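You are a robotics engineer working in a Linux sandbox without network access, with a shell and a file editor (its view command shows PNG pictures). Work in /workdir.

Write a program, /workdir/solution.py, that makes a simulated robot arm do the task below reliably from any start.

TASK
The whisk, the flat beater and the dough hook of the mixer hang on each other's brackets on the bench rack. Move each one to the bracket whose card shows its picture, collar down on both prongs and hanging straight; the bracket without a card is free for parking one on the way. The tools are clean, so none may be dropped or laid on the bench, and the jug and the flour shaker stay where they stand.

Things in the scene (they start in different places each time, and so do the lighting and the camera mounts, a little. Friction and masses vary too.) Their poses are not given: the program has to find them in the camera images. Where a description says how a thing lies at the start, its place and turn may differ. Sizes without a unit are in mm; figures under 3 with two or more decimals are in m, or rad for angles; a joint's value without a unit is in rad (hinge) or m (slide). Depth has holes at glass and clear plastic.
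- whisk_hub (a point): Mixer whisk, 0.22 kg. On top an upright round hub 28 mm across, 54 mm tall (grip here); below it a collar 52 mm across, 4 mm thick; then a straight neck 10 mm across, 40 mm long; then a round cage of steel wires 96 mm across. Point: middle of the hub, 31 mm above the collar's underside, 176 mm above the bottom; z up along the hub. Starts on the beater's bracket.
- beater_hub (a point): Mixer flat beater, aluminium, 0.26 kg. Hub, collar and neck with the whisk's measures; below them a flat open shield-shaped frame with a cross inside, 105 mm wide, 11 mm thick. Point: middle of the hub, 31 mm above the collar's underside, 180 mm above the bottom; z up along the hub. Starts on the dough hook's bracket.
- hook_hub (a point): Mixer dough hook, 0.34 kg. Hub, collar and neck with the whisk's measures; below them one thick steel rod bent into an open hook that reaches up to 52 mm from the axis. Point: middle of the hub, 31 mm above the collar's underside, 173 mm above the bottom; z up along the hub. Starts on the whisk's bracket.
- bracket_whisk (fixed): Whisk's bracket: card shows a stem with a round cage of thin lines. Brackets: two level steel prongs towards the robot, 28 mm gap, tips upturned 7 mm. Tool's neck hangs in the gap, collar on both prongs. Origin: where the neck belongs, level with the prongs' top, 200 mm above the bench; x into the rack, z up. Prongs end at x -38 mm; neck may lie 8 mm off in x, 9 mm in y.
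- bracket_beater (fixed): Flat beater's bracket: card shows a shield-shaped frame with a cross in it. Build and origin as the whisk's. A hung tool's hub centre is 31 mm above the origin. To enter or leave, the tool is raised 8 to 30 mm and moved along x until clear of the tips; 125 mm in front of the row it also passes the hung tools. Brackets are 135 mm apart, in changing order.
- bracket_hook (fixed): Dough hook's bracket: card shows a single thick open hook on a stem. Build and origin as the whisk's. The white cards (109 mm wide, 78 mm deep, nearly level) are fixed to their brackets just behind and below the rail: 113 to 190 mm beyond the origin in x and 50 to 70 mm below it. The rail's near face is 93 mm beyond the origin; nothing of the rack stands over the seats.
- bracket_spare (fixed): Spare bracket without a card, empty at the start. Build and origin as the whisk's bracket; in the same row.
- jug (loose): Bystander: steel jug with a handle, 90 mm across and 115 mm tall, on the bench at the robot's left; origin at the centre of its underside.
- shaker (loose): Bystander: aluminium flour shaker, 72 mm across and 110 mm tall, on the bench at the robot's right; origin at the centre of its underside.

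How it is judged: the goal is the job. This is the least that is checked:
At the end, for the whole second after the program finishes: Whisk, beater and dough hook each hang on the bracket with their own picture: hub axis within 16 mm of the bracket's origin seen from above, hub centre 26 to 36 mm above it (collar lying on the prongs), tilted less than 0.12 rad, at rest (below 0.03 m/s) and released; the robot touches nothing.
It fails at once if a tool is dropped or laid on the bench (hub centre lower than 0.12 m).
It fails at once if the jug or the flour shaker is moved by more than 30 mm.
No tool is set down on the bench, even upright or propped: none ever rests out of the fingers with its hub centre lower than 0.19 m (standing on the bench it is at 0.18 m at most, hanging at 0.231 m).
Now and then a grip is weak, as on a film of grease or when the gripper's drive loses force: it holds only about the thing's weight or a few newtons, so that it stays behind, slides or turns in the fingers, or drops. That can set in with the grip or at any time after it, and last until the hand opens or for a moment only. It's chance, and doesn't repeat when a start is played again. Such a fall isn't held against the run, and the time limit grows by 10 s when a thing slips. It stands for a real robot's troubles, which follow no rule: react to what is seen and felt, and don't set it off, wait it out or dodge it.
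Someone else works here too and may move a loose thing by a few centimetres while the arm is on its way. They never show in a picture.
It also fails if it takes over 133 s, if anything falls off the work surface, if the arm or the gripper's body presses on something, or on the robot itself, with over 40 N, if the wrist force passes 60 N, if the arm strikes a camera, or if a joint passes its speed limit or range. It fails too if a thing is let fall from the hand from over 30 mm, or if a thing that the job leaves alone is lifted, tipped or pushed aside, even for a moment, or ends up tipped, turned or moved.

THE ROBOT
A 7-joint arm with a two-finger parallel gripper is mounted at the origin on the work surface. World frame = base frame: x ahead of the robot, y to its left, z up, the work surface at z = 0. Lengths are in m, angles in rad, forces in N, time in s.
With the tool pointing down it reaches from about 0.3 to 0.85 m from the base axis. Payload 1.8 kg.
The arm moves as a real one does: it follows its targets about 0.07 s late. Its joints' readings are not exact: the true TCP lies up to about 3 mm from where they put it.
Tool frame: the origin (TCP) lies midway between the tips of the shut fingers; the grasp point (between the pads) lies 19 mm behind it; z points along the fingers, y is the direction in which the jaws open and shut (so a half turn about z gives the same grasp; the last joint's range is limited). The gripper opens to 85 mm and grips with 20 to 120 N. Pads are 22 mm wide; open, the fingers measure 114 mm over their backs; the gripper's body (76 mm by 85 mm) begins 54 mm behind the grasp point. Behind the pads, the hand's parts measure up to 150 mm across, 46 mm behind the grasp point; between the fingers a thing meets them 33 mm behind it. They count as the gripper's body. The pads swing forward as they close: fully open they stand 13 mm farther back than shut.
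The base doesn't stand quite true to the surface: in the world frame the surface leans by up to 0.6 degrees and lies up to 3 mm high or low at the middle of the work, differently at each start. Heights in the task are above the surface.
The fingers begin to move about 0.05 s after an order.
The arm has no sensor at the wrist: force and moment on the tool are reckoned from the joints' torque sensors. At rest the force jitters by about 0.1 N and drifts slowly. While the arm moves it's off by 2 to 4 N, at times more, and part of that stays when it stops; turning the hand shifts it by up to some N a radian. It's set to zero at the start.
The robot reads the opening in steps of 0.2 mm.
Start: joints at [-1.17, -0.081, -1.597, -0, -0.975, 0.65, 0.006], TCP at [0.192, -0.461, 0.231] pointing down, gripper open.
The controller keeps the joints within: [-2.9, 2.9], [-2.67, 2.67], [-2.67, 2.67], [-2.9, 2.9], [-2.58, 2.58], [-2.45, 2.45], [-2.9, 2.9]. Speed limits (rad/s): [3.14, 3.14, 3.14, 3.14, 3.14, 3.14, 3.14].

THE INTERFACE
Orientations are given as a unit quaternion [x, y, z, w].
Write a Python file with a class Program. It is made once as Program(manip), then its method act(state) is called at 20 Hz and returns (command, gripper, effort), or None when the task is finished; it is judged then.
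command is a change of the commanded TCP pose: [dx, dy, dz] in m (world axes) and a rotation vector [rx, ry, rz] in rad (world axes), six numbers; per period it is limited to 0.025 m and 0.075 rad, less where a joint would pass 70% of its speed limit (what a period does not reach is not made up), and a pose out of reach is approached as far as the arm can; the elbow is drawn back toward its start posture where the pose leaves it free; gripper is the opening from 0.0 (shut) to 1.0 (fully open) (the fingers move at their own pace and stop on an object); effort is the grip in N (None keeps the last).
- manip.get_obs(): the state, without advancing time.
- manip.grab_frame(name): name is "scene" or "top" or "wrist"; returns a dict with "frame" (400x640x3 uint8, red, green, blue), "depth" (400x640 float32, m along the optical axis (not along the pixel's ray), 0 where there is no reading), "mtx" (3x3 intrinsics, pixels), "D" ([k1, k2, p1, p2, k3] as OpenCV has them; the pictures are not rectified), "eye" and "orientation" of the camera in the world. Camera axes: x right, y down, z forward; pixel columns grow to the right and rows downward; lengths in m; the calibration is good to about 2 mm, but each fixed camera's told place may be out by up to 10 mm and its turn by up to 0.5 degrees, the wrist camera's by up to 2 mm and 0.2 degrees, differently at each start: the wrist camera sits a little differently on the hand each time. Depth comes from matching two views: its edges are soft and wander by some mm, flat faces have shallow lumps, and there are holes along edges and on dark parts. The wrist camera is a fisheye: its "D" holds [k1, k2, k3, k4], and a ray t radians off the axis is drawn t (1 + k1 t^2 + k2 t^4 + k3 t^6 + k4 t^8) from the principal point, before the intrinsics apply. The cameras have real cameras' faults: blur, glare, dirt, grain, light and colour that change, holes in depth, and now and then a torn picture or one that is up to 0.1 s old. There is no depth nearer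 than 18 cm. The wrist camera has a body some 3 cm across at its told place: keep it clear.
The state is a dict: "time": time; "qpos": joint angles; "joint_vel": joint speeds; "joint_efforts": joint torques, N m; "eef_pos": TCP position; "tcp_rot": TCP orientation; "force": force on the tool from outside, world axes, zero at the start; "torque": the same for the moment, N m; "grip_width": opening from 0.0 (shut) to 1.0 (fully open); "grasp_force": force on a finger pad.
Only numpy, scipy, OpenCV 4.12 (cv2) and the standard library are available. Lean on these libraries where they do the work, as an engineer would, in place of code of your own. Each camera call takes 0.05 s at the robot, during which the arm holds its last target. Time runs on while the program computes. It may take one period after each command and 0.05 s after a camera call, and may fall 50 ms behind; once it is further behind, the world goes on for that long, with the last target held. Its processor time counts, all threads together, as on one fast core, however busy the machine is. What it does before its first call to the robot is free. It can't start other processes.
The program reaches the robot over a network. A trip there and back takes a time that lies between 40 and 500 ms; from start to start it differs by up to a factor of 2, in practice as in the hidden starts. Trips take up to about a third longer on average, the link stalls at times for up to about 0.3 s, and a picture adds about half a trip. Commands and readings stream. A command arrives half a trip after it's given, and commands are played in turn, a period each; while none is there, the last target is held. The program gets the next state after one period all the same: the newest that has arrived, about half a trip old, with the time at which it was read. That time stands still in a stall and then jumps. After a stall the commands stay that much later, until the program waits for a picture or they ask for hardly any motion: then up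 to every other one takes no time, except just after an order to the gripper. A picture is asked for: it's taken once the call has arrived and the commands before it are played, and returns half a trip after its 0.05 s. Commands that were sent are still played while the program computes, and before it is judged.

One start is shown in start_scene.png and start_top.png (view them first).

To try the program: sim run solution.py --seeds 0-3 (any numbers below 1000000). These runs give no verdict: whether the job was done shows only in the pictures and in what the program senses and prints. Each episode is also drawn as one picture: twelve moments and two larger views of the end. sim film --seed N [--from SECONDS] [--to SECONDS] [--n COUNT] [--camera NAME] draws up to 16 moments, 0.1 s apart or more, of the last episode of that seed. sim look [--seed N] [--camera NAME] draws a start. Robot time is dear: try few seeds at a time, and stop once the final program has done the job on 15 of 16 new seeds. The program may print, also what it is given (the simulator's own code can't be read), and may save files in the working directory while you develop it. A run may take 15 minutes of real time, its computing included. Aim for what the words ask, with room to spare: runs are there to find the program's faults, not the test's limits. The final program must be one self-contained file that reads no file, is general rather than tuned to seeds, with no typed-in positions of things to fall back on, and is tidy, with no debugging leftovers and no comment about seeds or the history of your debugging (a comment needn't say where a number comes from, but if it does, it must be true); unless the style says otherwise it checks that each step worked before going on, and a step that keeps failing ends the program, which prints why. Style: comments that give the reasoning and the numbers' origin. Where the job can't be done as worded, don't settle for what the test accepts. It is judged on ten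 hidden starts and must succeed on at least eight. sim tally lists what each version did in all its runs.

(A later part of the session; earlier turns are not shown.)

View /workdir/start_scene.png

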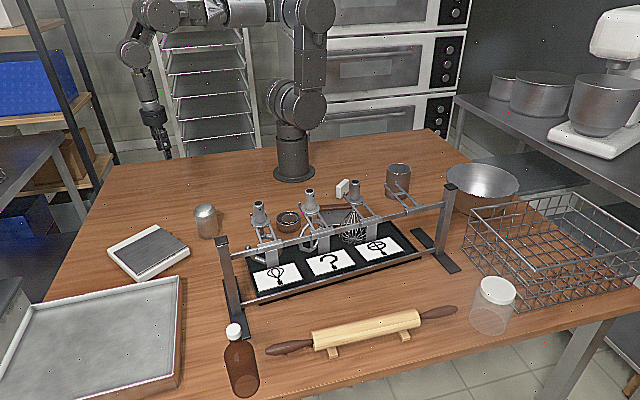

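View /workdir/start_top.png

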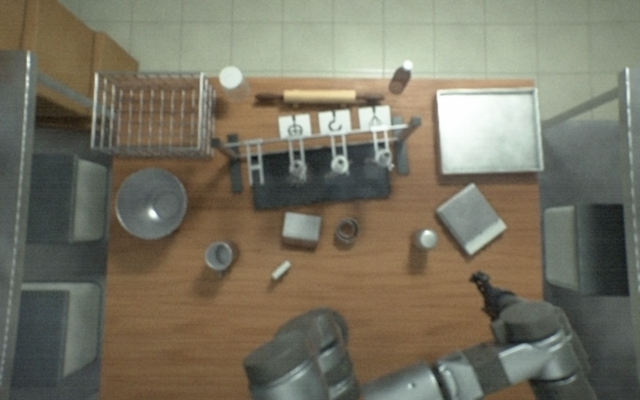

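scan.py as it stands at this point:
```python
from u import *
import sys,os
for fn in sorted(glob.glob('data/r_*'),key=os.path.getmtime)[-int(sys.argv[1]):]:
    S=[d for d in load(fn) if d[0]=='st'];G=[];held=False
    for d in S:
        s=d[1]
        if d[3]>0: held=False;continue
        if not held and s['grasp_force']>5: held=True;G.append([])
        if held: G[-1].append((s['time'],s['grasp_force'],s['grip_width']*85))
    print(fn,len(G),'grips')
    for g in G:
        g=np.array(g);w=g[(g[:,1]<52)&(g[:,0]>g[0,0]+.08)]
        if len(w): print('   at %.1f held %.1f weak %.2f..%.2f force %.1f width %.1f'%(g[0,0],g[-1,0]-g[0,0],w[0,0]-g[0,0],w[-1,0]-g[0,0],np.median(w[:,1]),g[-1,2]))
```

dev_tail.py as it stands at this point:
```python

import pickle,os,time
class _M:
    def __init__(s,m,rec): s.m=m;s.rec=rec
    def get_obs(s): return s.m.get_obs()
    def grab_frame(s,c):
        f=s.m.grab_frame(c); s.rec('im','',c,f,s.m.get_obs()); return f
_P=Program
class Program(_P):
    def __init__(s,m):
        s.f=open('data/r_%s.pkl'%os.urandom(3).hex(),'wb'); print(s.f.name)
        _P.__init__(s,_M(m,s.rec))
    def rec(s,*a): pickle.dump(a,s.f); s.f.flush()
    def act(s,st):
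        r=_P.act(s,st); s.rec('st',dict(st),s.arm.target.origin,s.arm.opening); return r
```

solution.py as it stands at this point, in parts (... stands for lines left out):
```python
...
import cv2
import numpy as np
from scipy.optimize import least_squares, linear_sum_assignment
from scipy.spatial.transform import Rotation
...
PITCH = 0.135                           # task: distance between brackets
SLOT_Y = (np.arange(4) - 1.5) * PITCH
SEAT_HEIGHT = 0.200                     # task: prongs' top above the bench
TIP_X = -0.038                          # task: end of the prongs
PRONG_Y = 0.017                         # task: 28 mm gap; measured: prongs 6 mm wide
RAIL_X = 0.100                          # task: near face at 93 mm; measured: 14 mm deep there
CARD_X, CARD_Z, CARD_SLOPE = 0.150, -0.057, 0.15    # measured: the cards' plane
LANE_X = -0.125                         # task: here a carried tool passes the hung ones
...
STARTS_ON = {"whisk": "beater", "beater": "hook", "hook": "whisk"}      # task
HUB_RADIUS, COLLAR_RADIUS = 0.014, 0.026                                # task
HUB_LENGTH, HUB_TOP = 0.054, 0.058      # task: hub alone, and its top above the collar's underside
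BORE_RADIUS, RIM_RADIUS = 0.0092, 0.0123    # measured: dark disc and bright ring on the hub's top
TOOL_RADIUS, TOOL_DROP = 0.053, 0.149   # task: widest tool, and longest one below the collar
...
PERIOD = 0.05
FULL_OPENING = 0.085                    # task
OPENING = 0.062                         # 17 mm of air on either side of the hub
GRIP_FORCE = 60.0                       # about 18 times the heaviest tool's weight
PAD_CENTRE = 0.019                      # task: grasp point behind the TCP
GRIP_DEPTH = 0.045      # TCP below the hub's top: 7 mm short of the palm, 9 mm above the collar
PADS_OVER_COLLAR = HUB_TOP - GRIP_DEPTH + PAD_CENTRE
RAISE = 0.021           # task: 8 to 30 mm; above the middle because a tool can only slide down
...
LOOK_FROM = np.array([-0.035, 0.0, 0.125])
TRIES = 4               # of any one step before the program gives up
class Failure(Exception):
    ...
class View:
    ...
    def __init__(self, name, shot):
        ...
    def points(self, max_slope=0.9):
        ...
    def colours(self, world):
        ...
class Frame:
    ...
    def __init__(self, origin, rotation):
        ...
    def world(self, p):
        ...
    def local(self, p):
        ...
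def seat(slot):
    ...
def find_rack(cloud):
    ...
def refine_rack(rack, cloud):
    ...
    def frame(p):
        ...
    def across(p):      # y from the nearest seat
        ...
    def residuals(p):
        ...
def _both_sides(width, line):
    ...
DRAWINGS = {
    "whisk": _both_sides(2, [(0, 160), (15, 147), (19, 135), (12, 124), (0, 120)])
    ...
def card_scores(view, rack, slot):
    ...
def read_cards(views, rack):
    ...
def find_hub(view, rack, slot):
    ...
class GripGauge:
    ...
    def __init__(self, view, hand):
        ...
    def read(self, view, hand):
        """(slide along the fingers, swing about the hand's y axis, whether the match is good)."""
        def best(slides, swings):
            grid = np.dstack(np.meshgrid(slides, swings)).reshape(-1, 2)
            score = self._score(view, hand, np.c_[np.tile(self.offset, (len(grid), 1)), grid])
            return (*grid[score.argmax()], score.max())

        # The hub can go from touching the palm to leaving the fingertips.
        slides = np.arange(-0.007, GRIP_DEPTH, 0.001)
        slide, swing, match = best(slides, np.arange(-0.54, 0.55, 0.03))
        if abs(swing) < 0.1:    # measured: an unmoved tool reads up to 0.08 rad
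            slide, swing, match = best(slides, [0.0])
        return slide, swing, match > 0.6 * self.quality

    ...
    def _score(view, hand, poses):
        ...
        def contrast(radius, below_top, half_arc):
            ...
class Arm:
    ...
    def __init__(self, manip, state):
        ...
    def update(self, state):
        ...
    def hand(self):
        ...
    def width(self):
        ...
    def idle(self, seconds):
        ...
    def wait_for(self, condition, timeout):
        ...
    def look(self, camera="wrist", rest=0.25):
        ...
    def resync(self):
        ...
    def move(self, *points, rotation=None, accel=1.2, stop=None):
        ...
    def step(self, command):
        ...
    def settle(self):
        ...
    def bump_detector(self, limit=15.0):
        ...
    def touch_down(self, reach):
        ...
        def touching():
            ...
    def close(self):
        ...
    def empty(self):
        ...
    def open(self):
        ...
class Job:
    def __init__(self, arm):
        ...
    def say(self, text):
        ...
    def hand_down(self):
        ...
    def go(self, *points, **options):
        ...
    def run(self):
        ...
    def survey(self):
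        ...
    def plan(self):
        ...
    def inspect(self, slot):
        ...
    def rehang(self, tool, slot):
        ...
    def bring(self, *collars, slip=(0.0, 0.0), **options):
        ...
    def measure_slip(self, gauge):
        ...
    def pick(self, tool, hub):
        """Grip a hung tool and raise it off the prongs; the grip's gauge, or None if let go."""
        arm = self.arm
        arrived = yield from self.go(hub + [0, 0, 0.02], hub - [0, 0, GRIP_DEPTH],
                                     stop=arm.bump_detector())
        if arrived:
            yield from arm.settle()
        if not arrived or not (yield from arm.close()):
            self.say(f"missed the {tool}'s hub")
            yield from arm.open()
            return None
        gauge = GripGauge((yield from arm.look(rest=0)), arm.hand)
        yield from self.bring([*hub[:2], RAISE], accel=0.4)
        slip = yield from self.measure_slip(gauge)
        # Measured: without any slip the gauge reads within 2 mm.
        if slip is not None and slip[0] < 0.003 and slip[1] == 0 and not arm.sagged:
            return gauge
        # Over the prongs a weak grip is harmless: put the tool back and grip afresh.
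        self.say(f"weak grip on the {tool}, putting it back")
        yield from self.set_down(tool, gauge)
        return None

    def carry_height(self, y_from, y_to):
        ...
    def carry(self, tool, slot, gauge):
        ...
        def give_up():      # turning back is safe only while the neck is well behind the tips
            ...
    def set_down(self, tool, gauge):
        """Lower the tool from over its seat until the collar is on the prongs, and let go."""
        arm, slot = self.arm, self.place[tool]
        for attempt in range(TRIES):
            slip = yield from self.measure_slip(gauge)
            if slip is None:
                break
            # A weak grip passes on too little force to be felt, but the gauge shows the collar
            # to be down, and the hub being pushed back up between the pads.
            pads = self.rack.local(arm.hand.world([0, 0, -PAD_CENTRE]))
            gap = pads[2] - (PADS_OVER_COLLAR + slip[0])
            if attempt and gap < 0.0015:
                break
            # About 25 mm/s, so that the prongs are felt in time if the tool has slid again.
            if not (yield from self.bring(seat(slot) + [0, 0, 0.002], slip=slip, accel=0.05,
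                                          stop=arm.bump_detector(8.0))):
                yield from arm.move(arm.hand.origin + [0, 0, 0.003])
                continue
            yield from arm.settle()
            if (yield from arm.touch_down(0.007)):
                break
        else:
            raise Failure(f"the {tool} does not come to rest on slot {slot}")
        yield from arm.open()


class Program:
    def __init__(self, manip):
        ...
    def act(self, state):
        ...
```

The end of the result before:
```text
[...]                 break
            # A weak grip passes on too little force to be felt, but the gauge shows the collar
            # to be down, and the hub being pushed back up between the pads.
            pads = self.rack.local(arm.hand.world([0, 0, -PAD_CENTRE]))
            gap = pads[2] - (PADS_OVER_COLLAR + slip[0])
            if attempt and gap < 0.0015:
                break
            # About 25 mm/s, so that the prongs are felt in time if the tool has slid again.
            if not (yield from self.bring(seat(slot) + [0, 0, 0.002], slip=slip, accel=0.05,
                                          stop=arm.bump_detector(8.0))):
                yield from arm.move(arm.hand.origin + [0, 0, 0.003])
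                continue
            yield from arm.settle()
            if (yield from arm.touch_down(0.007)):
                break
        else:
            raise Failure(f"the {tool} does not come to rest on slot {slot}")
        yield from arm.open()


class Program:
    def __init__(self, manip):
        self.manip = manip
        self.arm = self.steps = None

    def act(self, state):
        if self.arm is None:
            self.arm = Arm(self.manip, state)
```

```bash
cd /workdir; sim run solution.py --seeds 100-107 > a.log; awk '/hangs on/{n++; if(n%7>=5||n%7==0) print; next} !/drawn|printed/' a.log
```

```text
seed 100: ran (73.03 s, 0.47 s of it while the program computed)
  peaks (forces smoothed over 0.04 s; joint_speed as a share of its limit): {'wrist_N': 7.73, 'joint_speed': 0.28}
       6.0 s  rack at [0.624 0.051 0.2  ], cards on slots {'beater': 1, 'whisk': 3, 'hook': 2}
      22.6 s  weak grip on the hook, putting it back
      69.1 s  beater hangs on slot 1, off by [-0.9  0.7  1.2] mm
      70.4 s  hook hangs on slot 2, off by [0.6 1.2 1.4] mm
      71.7 s  whisk hangs on slot 3, off by [-0.   1.   1.5] mm
      71.7 s  done: every tool hangs at its own card
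seed 101: ran (60.21 s, 0.5 s of it while the program computed)
  peaks (forces smoothed over 0.04 s; joint_speed as a share of its limit): {'wrist_N': 8.42, 'joint_speed': 0.32}
       5.9 s  rack at [ 0.533 -0.042  0.202], cards on slots {'whisk': 0, 'beater': 1, 'hook': 2}
      56.0 s  beater hangs on slot 1, off by [-0.1  1.1  0.5] mm
      57.3 s  whisk hangs on slot 0, off by [ 0.5 -0.6  0.4] mm
      58.9 s  hook hangs on slot 2, off by [-0.5  0.6  0.6] mm
      58.9 s  done: every tool hangs at its own card
seed 102: ran (81.57 s, 0.52 s of it while the program computed)
  peaks (forces smoothed over 0.04 s; joint_speed as a share of its limit): {'wrist_N': 7.8, 'joint_speed': 0.29}
       5.9 s  rack at [0.62  0.048 0.198], cards on slots {'beater': 0, 'hook': 1, 'whisk': 3}
      21.2 s  weak grip on the whisk, putting it back
      46.3 s  weak grip on the beater, putting it back
      76.8 s  hook hangs on slot 1, off by [0.2 1.6 0.9] mm
      78.1 s  beater hangs on slot 0, off by [1.9 1.2 0.8] mm
      80.2 s  whisk hangs on slot 3, off by [1.6 1.5 1.1] mm
      80.2 s  done: every tool hangs at its own card
seed 103: ran (75.23 s, 0.39 s of it while the program computed)
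  peaks (forces smoothed over 0.04 s; joint_speed as a share of its limit): {'wrist_N': 9.52, 'joint_speed': 0.37}
       5.8 s  rack at [ 0.505 -0.025  0.199], cards on slots {'beater': 1, 'hook': 3, 'whisk': 2}
      35.2 s  weak grip on the whisk, putting it back
      43.4 s  weak grip on the whisk, putting it back
      71.3 s  beater hangs on slot 1, off by [ 0.  -0.4  0.8] mm
      72.6 s  whisk hangs on slot 2, off by [1.3 0.1 0.9] mm
      73.9 s  hook hangs on slot 3, off by [1.6 0.7 0.9] mm
      73.9 s  done: every tool hangs at its own card
seed 104: ran (60.38 s, 0.39 s of it while the program computed)
  peaks (forces smoothed over 0.04 s; joint_speed as a share of its limit): {'wrist_N': 9.48, 'joint_speed': 0.28}
       5.5 s  rack at [ 0.572 -0.037  0.2  ], cards on slots {'hook': 1, 'beater': 3, 'whisk': 2}
      12.7 s  the hook has slid -5 mm and swung -0.12 rad
      56.4 s  hook hangs on slot 1, off by [-0.7  0.7  1.6] mm
      57.7 s  whisk hangs on slot 2, off by [-0.3  1.4  1.7] mm
      59.0 s  beater hangs on slot 3, off by [-0.8  0.3  1.7] mm
      59.0 s  done: every tool hangs at its own card
seed 105: ran (59.59 s, 0.38 s of it while the program computed)
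  peaks (forces smoothed over 0.04 s; joint_speed as a share of its limit): {'wrist_N': 12.17, 'joint_speed': 0.34}
       5.5 s  rack at [0.543 0.034 0.203], cards on slots {'beater': 0, 'whisk': 1, 'hook': 2}
      55.7 s  beater hangs on slot 0, off by [-0.4  0.2  1.7] mm
      57.0 s  whisk hangs on slot 1, off by [-0.4 -1.2  1.7] mm
      58.3 s  hook hangs on slot 2, off by [-0.5 -0.5  1.5] mm
      58.3 s  done: every tool hangs at its own card
seed 106: ran (57.78 s, 0.28 s of it while the program computed)
  peaks (forces smoothed over 0.04 s; joint_speed as a share of its limit): {'wrist_N': 6.72, 'joint_speed': 0.28}
       5.6 s  rack at [ 0.584 -0.045  0.202], cards on slots {'beater': 0, 'whisk': 1, 'hook': 3}
      53.5 s  beater hangs on slot 0, off by [-0.6  1.2  0.8] mm
      54.8 s  whisk hangs on slot 1, off by [-0.1  0.4  0.9] mm
      56.4 s  hook hangs on slot 3, off by [-0.7  0.   0.7] mm
      56.4 s  done: every tool hangs at its own card
seed 107: ran (64.82 s, 0.41 s of it while the program computed)
  peaks (forces smoothed over 0.04 s; joint_speed as a share of its limit): {'wrist_N': 6.82, 'joint_speed': 0.33}
       5.6 s  rack at [ 0.556 -0.003  0.2  ], cards on slots {'whisk': 0, 'hook': 3, 'beater': 2}
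       9.6 s  weak grip on the whisk, putting it back
      20.1 s  the whisk has slid 6 mm and swung 0.00 rad
      60.7 s  whisk hangs on slot 0, off by [-0.1  0.1  1.5] mm
      62.2 s  beater hangs on slot 2, off by [-0.1  1.7  1.1] mm
      63.5 s  hook hangs on slot 3, off by [-1.1  0.2  1.3] mm
      63.5 s  done: every tool hangs at its own card
8 run
```

```bash
cd /workdir; cat > mont.py <<'E'
import cv2,glob,sys,numpy as np,os
o=[]
for s in range(int(sys.argv[1]),int(sys.argv[2])+1):
    im=cv2.imread(max(glob.glob(f'pics/film_*_{s}.png'),key=os.path.getmtime))
    c=cv2.resize(im[675+130:675+290,130:470],None,fx=2.8,fy=2.8,interpolation=2);cv2.putText(c,str(s),(5,30),0,1,(0,255,255),2);o.append(c)
cv2.imwrite('z.png',np.vstack([np.hstack(o[i:i+2]) for i in range(0,len(o),2)]))
E
python3 mont.py 100 107; sim film --seed 104 --from 9 --to 16 --n 8 --camera wrist
```

View /workdir/z.png

View /workdir/pics/part_0_104.png

```text
picture: /workdir/pics/part_1_104.png
```

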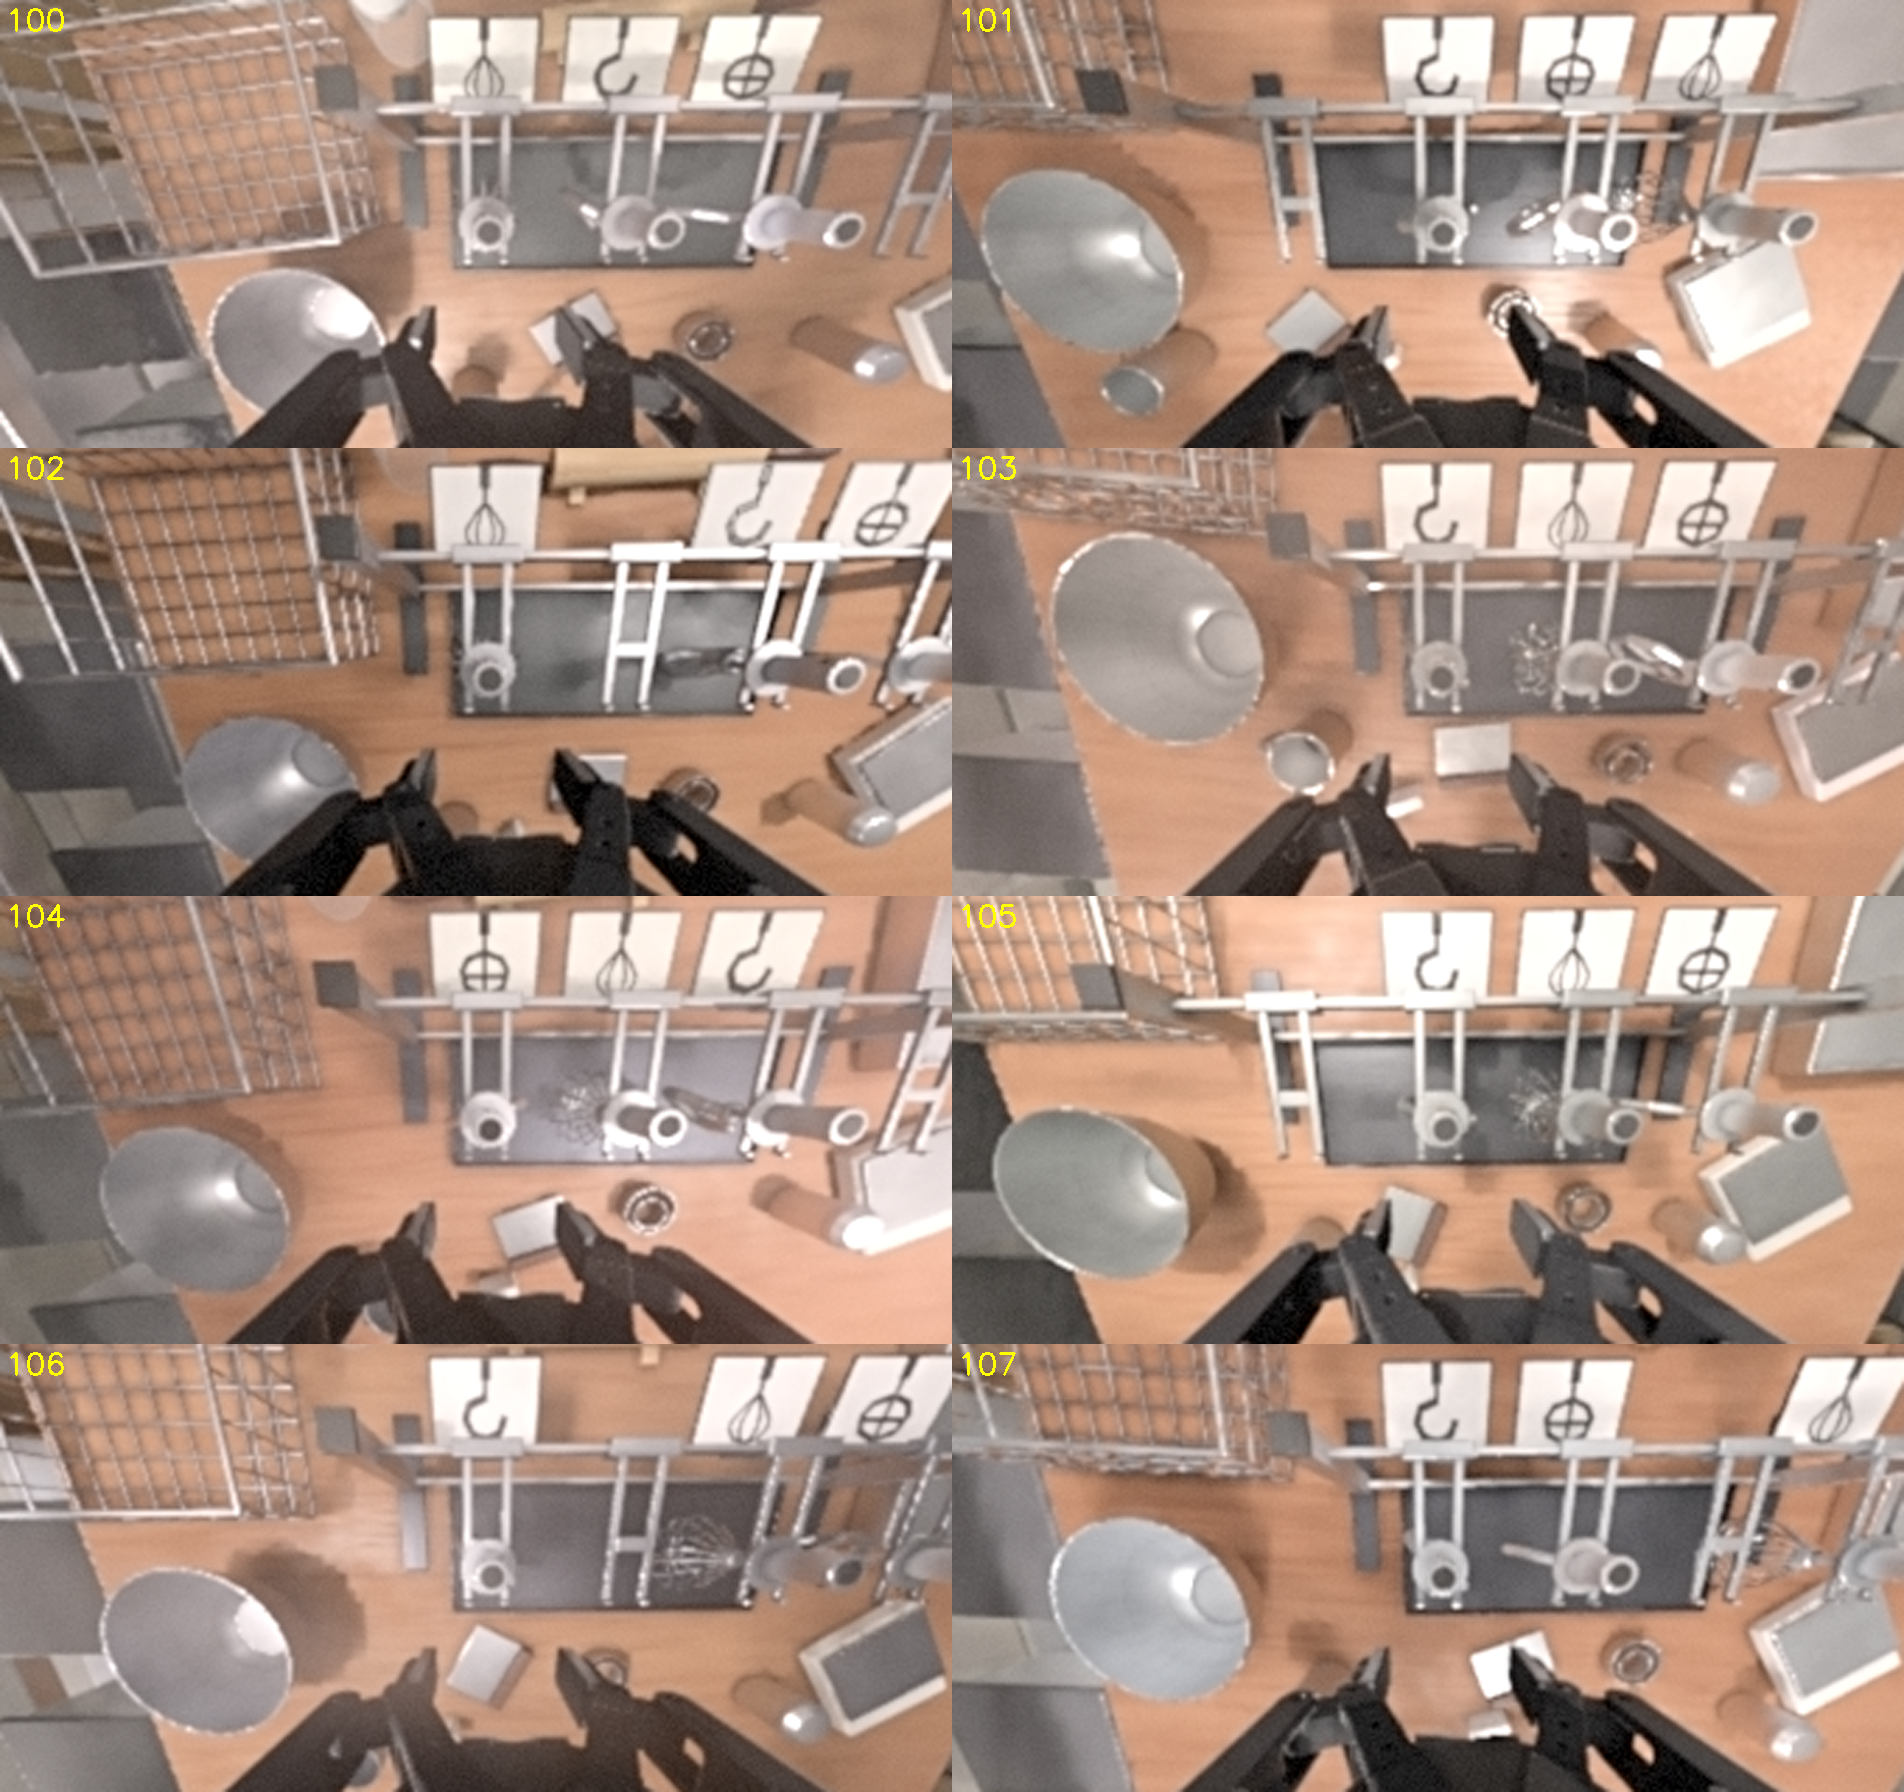

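```text
The path /workdir/pics/part_0_104.png does not exist. Please provide a valid path.
```

```bash
cd /workdir; sim run solution.py --seeds 108-115 > b.log; awk '/hangs on/{n++; if(n%7>=5||n%7==0) print; next} !/drawn|printed/' b.log; python3 mont.py 108 115
```

View /workdir/z.png

View /workdir/pics/part_1_104.png

```text
seed 108: ran (76.38 s, 0.34 s of it while the program computed)
  peaks (forces smoothed over 0.04 s; joint_speed as a share of its limit): {'wrist_N': 7.01, 'joint_speed': 0.36}
       5.7 s  rack at [0.519 0.009 0.204], cards on slots {'beater': 0, 'hook': 1, 'whisk': 3}
      22.2 s  weak grip on the whisk, putting it back
      71.5 s  hook hangs on slot 1, off by [0.2 0.8 0.5] mm
      72.9 s  beater hangs on slot 0, off by [ 0.2 -0.4  0.5] mm
      75.0 s  whisk hangs on slot 3, off by [1.3 1.3 0.6] mm
      75.0 s  done: every tool hangs at its own card
seed 109: ran (69.1 s, 0.38 s of it while the program computed)
  peaks (forces smoothed over 0.04 s; joint_speed as a share of its limit): {'wrist_N': 7.63, 'joint_speed': 0.37}
       5.7 s  rack at [ 0.51  -0.011  0.206], cards on slots {'beater': 1, 'hook': 0, 'whisk': 2}
      22.9 s  the grip on the whisk gave way
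      65.1 s  hook hangs on slot 0, off by [ 0.3 -0.3  0.8] mm
      66.4 s  beater hangs on slot 1, off by [ 1.1 -2.   0.6] mm
      67.7 s  whisk hangs on slot 2, off by [ 0.8 -1.3  0.8] mm
      67.7 s  done: every tool hangs at its own card
seed 110: ran (58.32 s, 0.35 s of it while the program computed)
  peaks (forces smoothed over 0.04 s; joint_speed as a share of its limit): {'wrist_N': 11.58, 'joint_speed': 0.36}
       5.4 s  rack at [0.528 0.03  0.203], cards on slots {'whisk': 0, 'hook': 1, 'beater': 2}
      54.5 s  whisk hangs on slot 0, off by [0.  1.3 1.2] mm
      55.7 s  hook hangs on slot 1, off by [-0.   0.2  0.9] mm
      57.0 s  beater hangs on slot 2, off by [-0.6 -0.1  0.6] mm
      57.0 s  done: every tool hangs at its own card
seed 111: ran (77.17 s, 0.36 s of it while the program computed)
  peaks (forces smoothed over 0.04 s; joint_speed as a share of its limit): {'wrist_N': 7.61, 'joint_speed': 0.37}
       5.7 s  rack at [0.468 0.013 0.205], cards on slots {'beater': 0, 'hook': 3, 'whisk': 2}
      35.1 s  weak grip on the whisk, putting it back
      43.2 s  weak grip on the whisk, putting it back
      72.9 s  beater hangs on slot 0, off by [0.7 0.2 0.9] mm
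      74.5 s  whisk hangs on slot 2, off by [1.  0.7 0.9] mm
      75.8 s  hook hangs on slot 3, off by [0.5 2.  1. ] mm
      75.8 s  done: every tool hangs at its own card
seed 112: ran (60.29 s, 0.53 s of it while the program computed)
  peaks (forces smoothed over 0.04 s; joint_speed as a share of its limit): {'wrist_N': 6.28, 'joint_speed': 0.32}
       5.8 s  rack at [0.536 0.046 0.2  ], cards on slots {'hook': 0, 'whisk': 1, 'beater': 2}
      47.3 s  weak grip on the whisk, putting it back
    stopped: the whisk does not come to rest on slot 3
seed 113: ran (61.13 s, 0.25 s of it while the program computed)
  peaks (forces smoothed over 0.04 s; joint_speed as a share of its limit): {'wrist_N': 12.38, 'joint_speed': 0.31}
       5.6 s  rack at [0.592 0.012 0.203], cards on slots {'beater': 0, 'whisk': 3, 'hook': 2}
      29.9 s  hook hangs on slot 2, off by [-0.7  1.   1.4] mm
      44.3 s  whisk hangs on slot 3, off by [ 0.1 -0.5  1.6] mm
      56.0 s  beater hangs on slot 0, off by [-1.3  0.8  0.8] mm
      59.8 s  done: every tool hangs at its own card
seed 114: ran (61.29 s, 0.25 s of it while the program computed)
  peaks (forces smoothed over 0.04 s; joint_speed as a share of its limit): {'wrist_N': 6.74, 'joint_speed': 0.28}
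       5.8 s  rack at [0.581 0.019 0.2  ], cards on slots {'whisk': 0, 'beater': 3, 'hook': 2}
      30.4 s  beater hangs on slot 3, off by [0.2 1.8 0.5] mm
      43.8 s  hook hangs on slot 2, off by [0.3 0.4 0.6] mm
      56.1 s  whisk hangs on slot 0, off by [-0.2  0.6  0.9] mm
      59.9 s  done: every tool hangs at its own card
seed 115: ran (59.6 s, 0.37 s of it while the program computed)
  peaks (forces smoothed over 0.04 s; joint_speed as a share of its limit): {'wrist_N': 7.19, 'joint_speed': 0.27}
       6.0 s  rack at [ 0.655 -0.026  0.198], cards on slots {'beater': 1, 'hook': 3, 'whisk': 2}
      30.2 s  hook hangs on slot 3, off by [-0.2  1.2  1.2] mm
      41.9 s  whisk hangs on slot 2, off by [-0.7  1.4  1.3] mm
      54.8 s  beater hangs on slot 1, off by [0.5 0.2 1.1] mm
      58.2 s  done: every tool hangs at its own card
8 run
```

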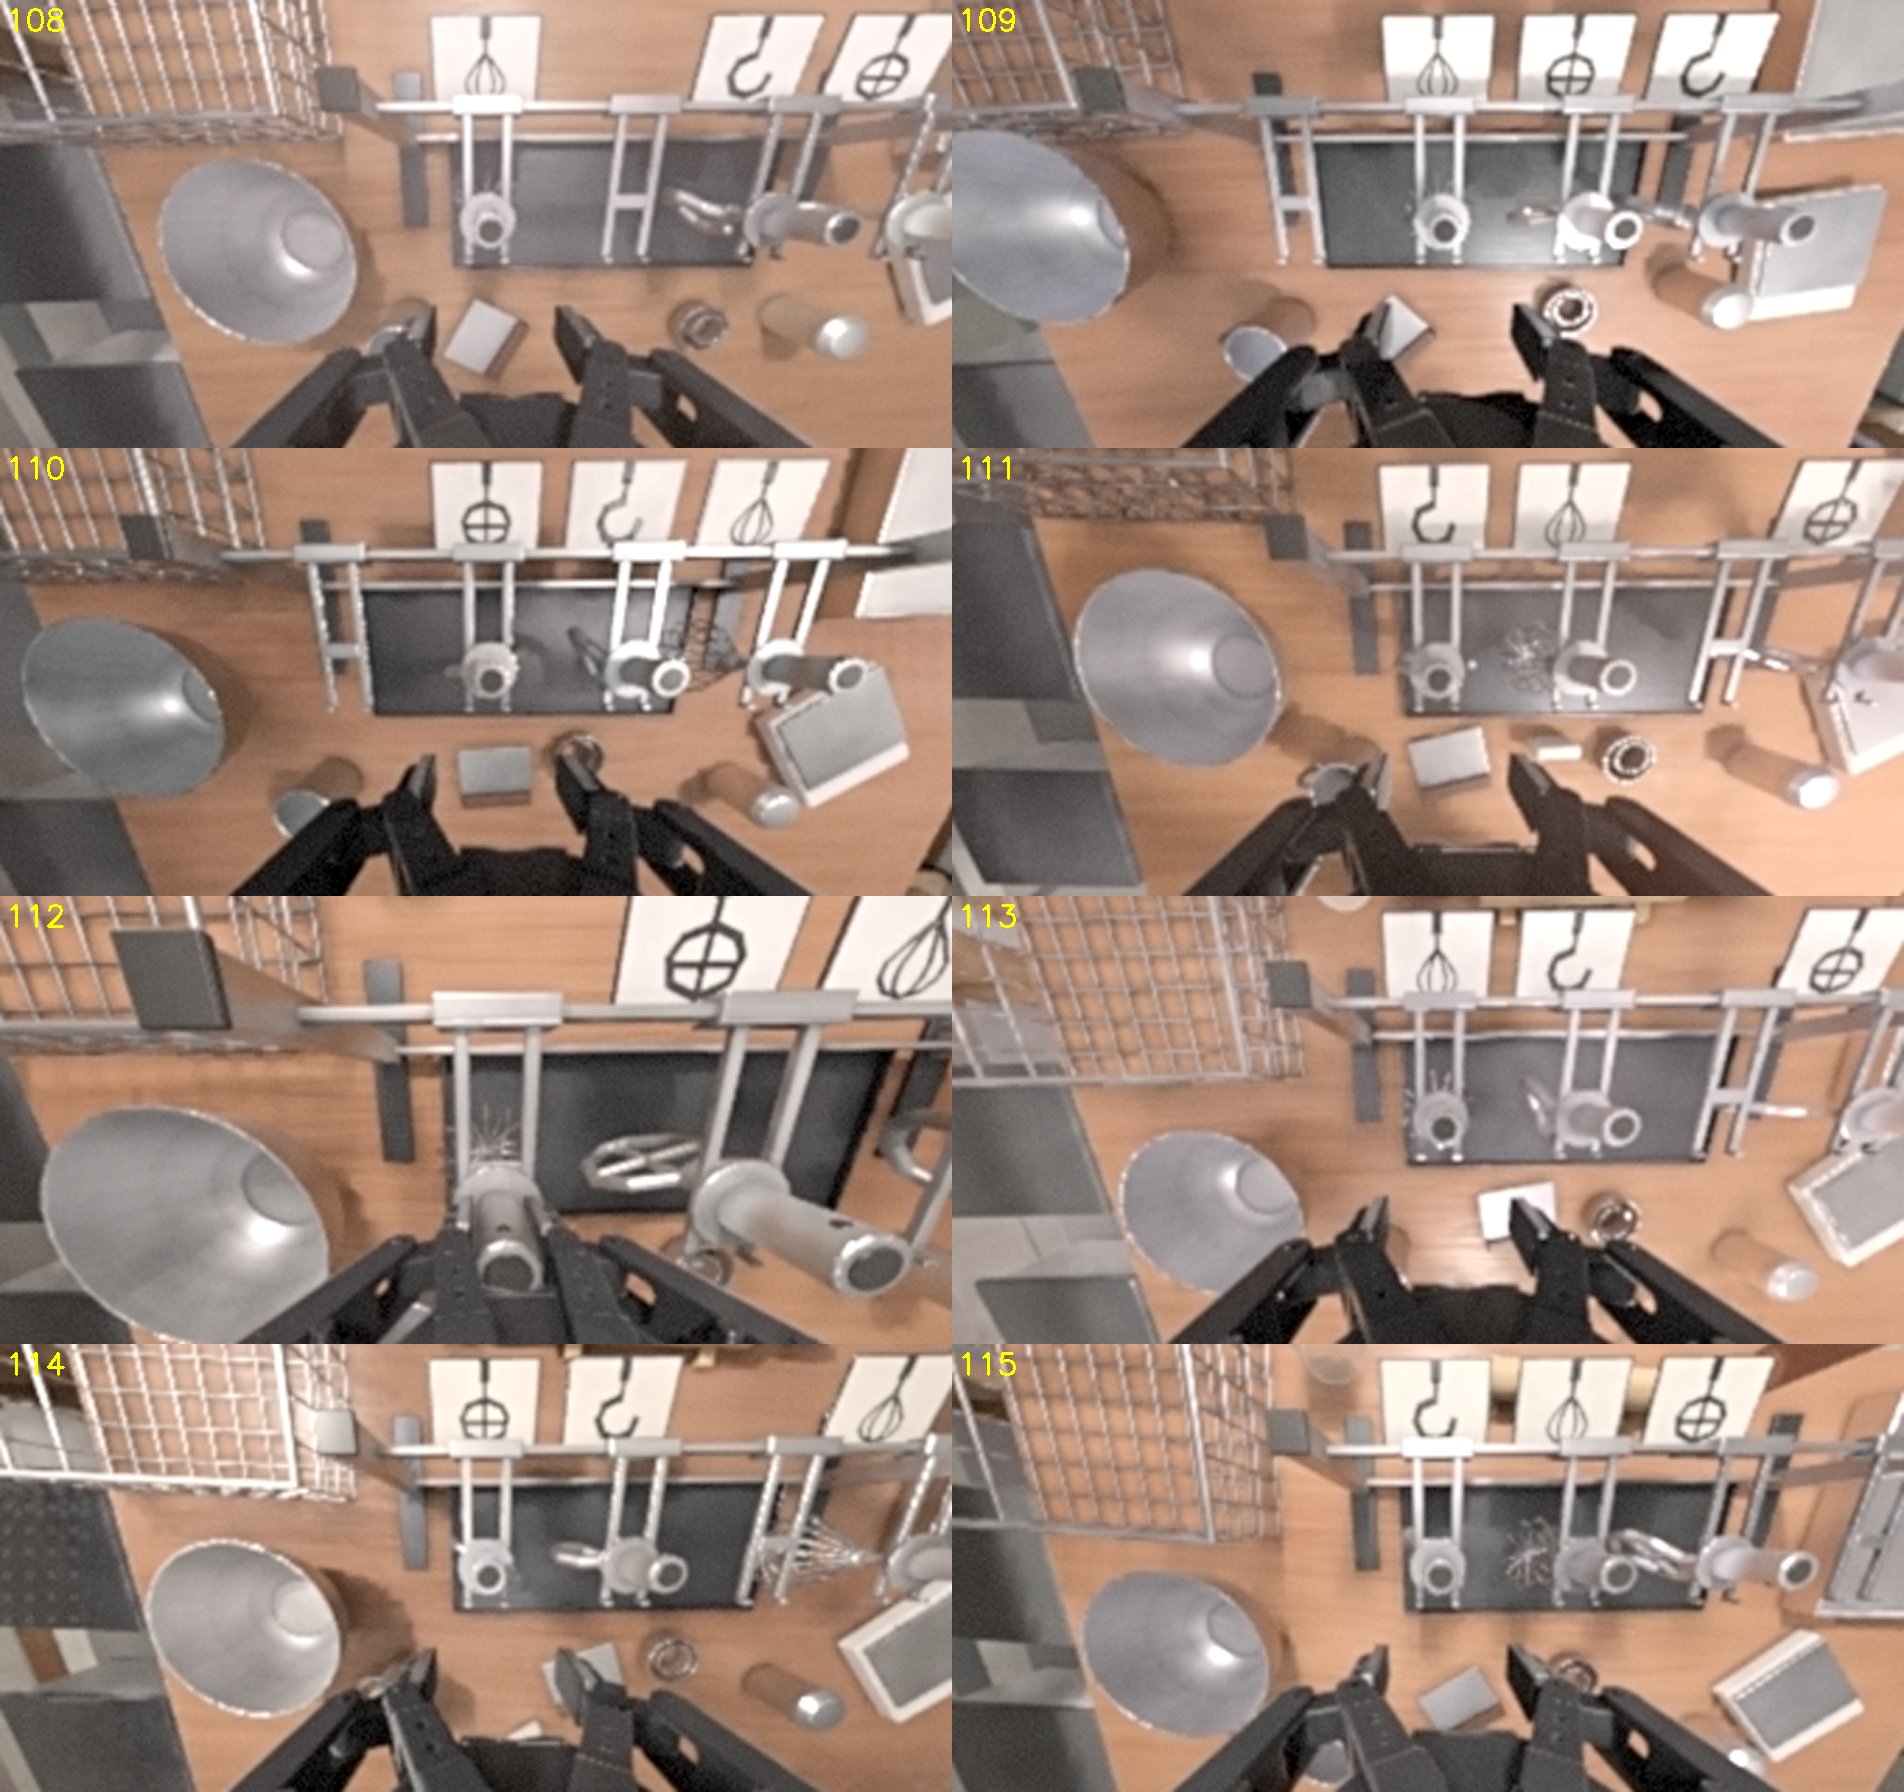

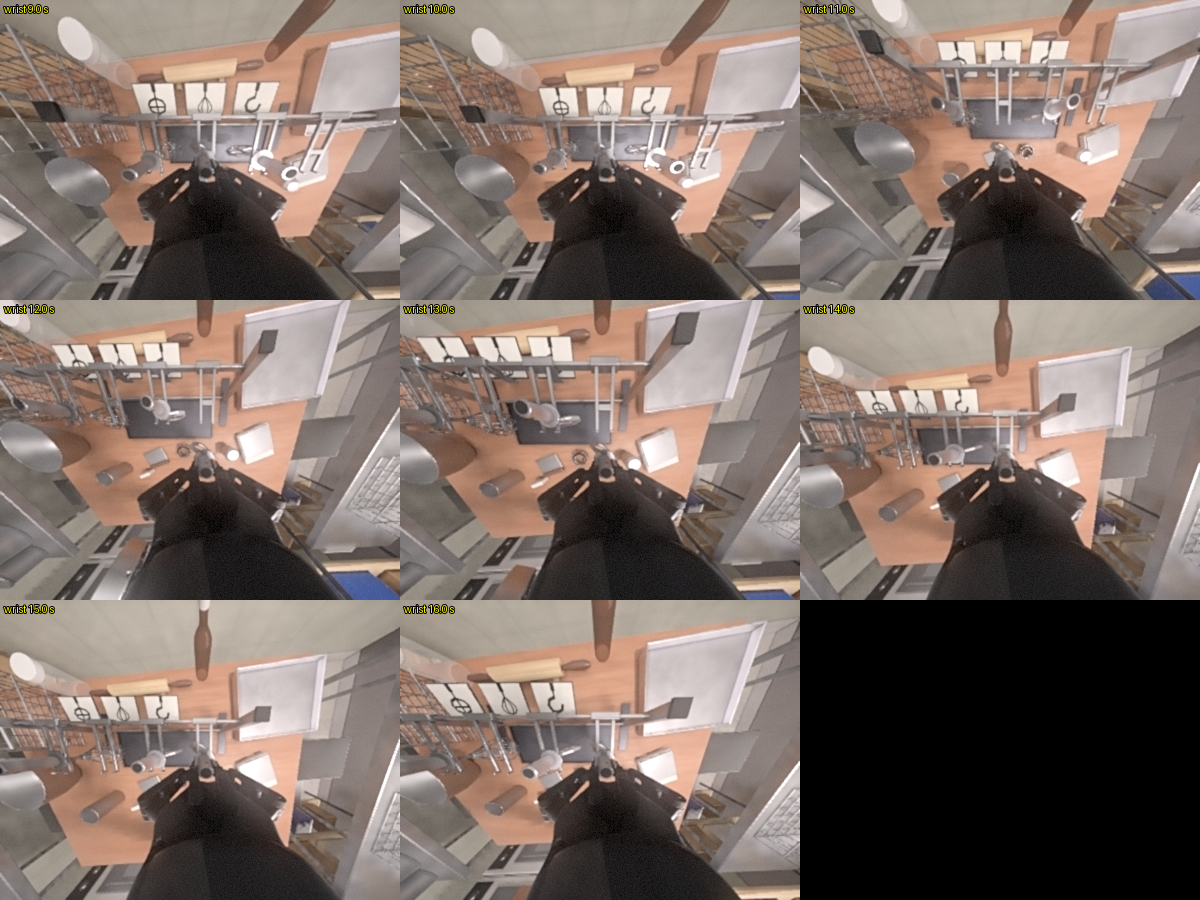

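```bash
cd /workdir; cp solution.py v1.py; sed -i "s/f=s.m.grab_frame(c); s.rec('im','',c,f,s.m.get_obs()); return f/f=s.m.grab_frame(c); s.rec('im','',c,{**f,'depth':f['depth'].astype('f2')},s.m.get_obs()); return f/" dev_tail.py
cat solution.py dev_tail.py > dev.py; cat >> dev.py <<'E'
_m=Job.measure_slip
def ms(self,g):
    r=yield from _m(self,g)
    if r is None or abs(r[0])>.0021 or r[1] or self.arm.sagged: self.say(f'   slip {r} sag {self.arm.sagged} q {g.quality:.2f} off {g.offset}')
    return r
Job.measure_slip=ms
E
sim run dev.py --seeds 111-112 | grep -v -e hangs; python3 scan.py 2
```

```text
seed 111: ran (59.98 s, 0.36 s of it while the program computed)
  peaks (forces smoothed over 0.04 s; joint_speed as a share of its limit): {'wrist_N': 7.61, 'joint_speed': 0.37}
  printed:
    data/r_fe88e7.pkl
       5.7 s  rack at [0.468 0.013 0.205], cards on slots {'beater': 0, 'hook': 3, 'whisk': 2}
seed 112: ran (60.43 s, 0.42 s of it while the program computed)
  peaks (forces smoothed over 0.04 s; joint_speed as a share of its limit): {'wrist_N': 7.29, 'joint_speed': 0.32}
  printed:
    data/r_92343d.pkl
       5.7 s  rack at [0.535 0.046 0.2  ], cards on slots {'hook': 0, 'whisk': 1, 'beater': 2}
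seed 111 drawn, picture: /workdir/pics/film_38_111.png
seed 112 drawn, picture: /workdir/pics/film_38_112.png
2 run
data/r_fe88e7.pkl 4 grips
data/r_92343d.pkl 4 grips
```

```bash
cd /workdir; python3 - <<'E'
s=open('solution.py').read()
def rep(a,b,n=1):
    global s
    assert s.count(a)==n,a
    s=s.replace(a,b)
rep('''        if abs(swing) < 0.1:    # measured: an unmoved tool reads up to 0.08 rad
''','''        # A pixel's error at the collar's edge looks like a small swing with a matching slide, up
        # the fingers as often as down. A hanging tool cannot slide up, and 0.1 rad does no harm.
        if abs(swing) < 0.1 or slide < -0.002:
''')
rep('''            # A weak grip passes on too little force to be felt, but the gauge shows the collar
            # to be down, and the hub being pushed back up between the pads.
''','''            # A weak grip passes on too little force to be felt: the pads just slide down the hub.
            # Then the gauge must show that the collar is down. Measured: depth puts a hung hub up
            # to 2 mm too high, and the gauge adds up to 2 mm.
''')
rep("gap < 0.0015","gap < 0.004")
rep("arm.hand.origin + [0, 0, 0.003]","arm.hand.origin + [0, 0, 0.006]")
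rep('''        self.say(f"weak grip on the {tool}, putting it back")
''','''        self.say(f"weak grip on the {tool} ({'felt' if arm.sagged else 'seen'}), putting it back")
''')
open('solution.py','w').write(s)
E
cat solution.py > inj.py; cat >> inj.py <<'E'
N=[0]
_close=Arm.close
def close(self):
    r=yield from _close(self)
    N[0]+=1
    if N[0]%2: self.opening=.0283;yield from self.idle(.4)
    return r
Arm.close=close
_m=Job.measure_slip
def ms(self,g):
    r=yield from _m(self,g)
    if self.arm.sagged: self.say(f"   slip {np.round(r,4)} gap {self.rack.local(self.arm.hand.world([0,0,-PAD_CENTRE]))[2]-PADS_OVER_COLLAR-r[0]:.4f} w {self.arm.width:.4f} f {self.arm.state['grasp_force']:.1f}")
    return r
Job.measure_slip=ms
E
sim run inj.py --seeds 112
```

```text
seed 112: ran (96.25 s, 0.38 s of it while the program computed)
  peaks (forces smoothed over 0.04 s; joint_speed as a share of its limit): {'wrist_N': 7.75, 'joint_speed': 0.31}
  printed:
       5.7 s  rack at [0.536 0.046 0.2  ], cards on slots {'hook': 0, 'whisk': 1, 'beater': 2}
      11.1 s     slip [0.019 0.   ] gap 0.0007 w 0.0283 f 0.0
      11.1 s  weak grip on the whisk (felt), putting it back
      11.4 s     slip [0.019 0.   ] gap 0.0007 w 0.0283 f 0.2
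      15.1 s     slip [0.01 0.  ] gap 0.0023 w 0.0283 f 0.0
      28.0 s  whisk hangs on slot 3, off by [ 1.3 -0.1  0.6] mm
      33.3 s     slip [0.022 0.   ] gap -0.0003 w 0.0283 f 0.0
      33.3 s  weak grip on the beater (felt), putting it back
      33.6 s     slip [0.022 0.   ] gap -0.0004 w 0.0283 f 0.1
      36.8 s     slip [0.016 0.   ] gap 0.0009 w 0.0283 f 0.0
      49.2 s  beater hangs on slot 2, off by [ 1.3 -0.1  0.5] mm
      53.7 s     slip [0.02 0.  ] gap 0.0017 w 0.0283 f 0.1
      53.7 s  weak grip on the hook (felt), putting it back
      54.0 s     slip [0.02 0.  ] gap 0.0020 w 0.0283 f 0.2
      57.2 s     slip [0.016 0.   ] gap -0.0001 w 0.0283 f 0.3
      69.3 s  hook hangs on slot 0, off by [ 1.3 -0.5  0.8] mm
      74.6 s     slip [0.019 0.   ] gap 0.0019 w 0.0283 f 0.0
      74.6 s  weak grip on the whisk (felt), putting it back
      75.0 s     slip [0.02 0.  ] gap 0.0008 w 0.0283 f 0.1
      77.9 s     slip [0.016 0.   ] gap -0.0013 w 0.0283 f 0.0
      91.2 s  whisk hangs on slot 1, off by [ 1.8 -1.2  0.8] mm
      92.0 s  whisk hangs on slot 1, off by [ 1.8 -0.8  0.8] mm
      93.3 s  hook hangs on slot 0, off by [ 1.5 -0.2  0.9] mm
      94.9 s  beater hangs on slot 2, off by [ 1.2 -0.1  0.7] mm
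      94.9 s  done: every tool hangs at its own card
seed 112 drawn, picture: /workdir/pics/film_39_112.png
1 run
```

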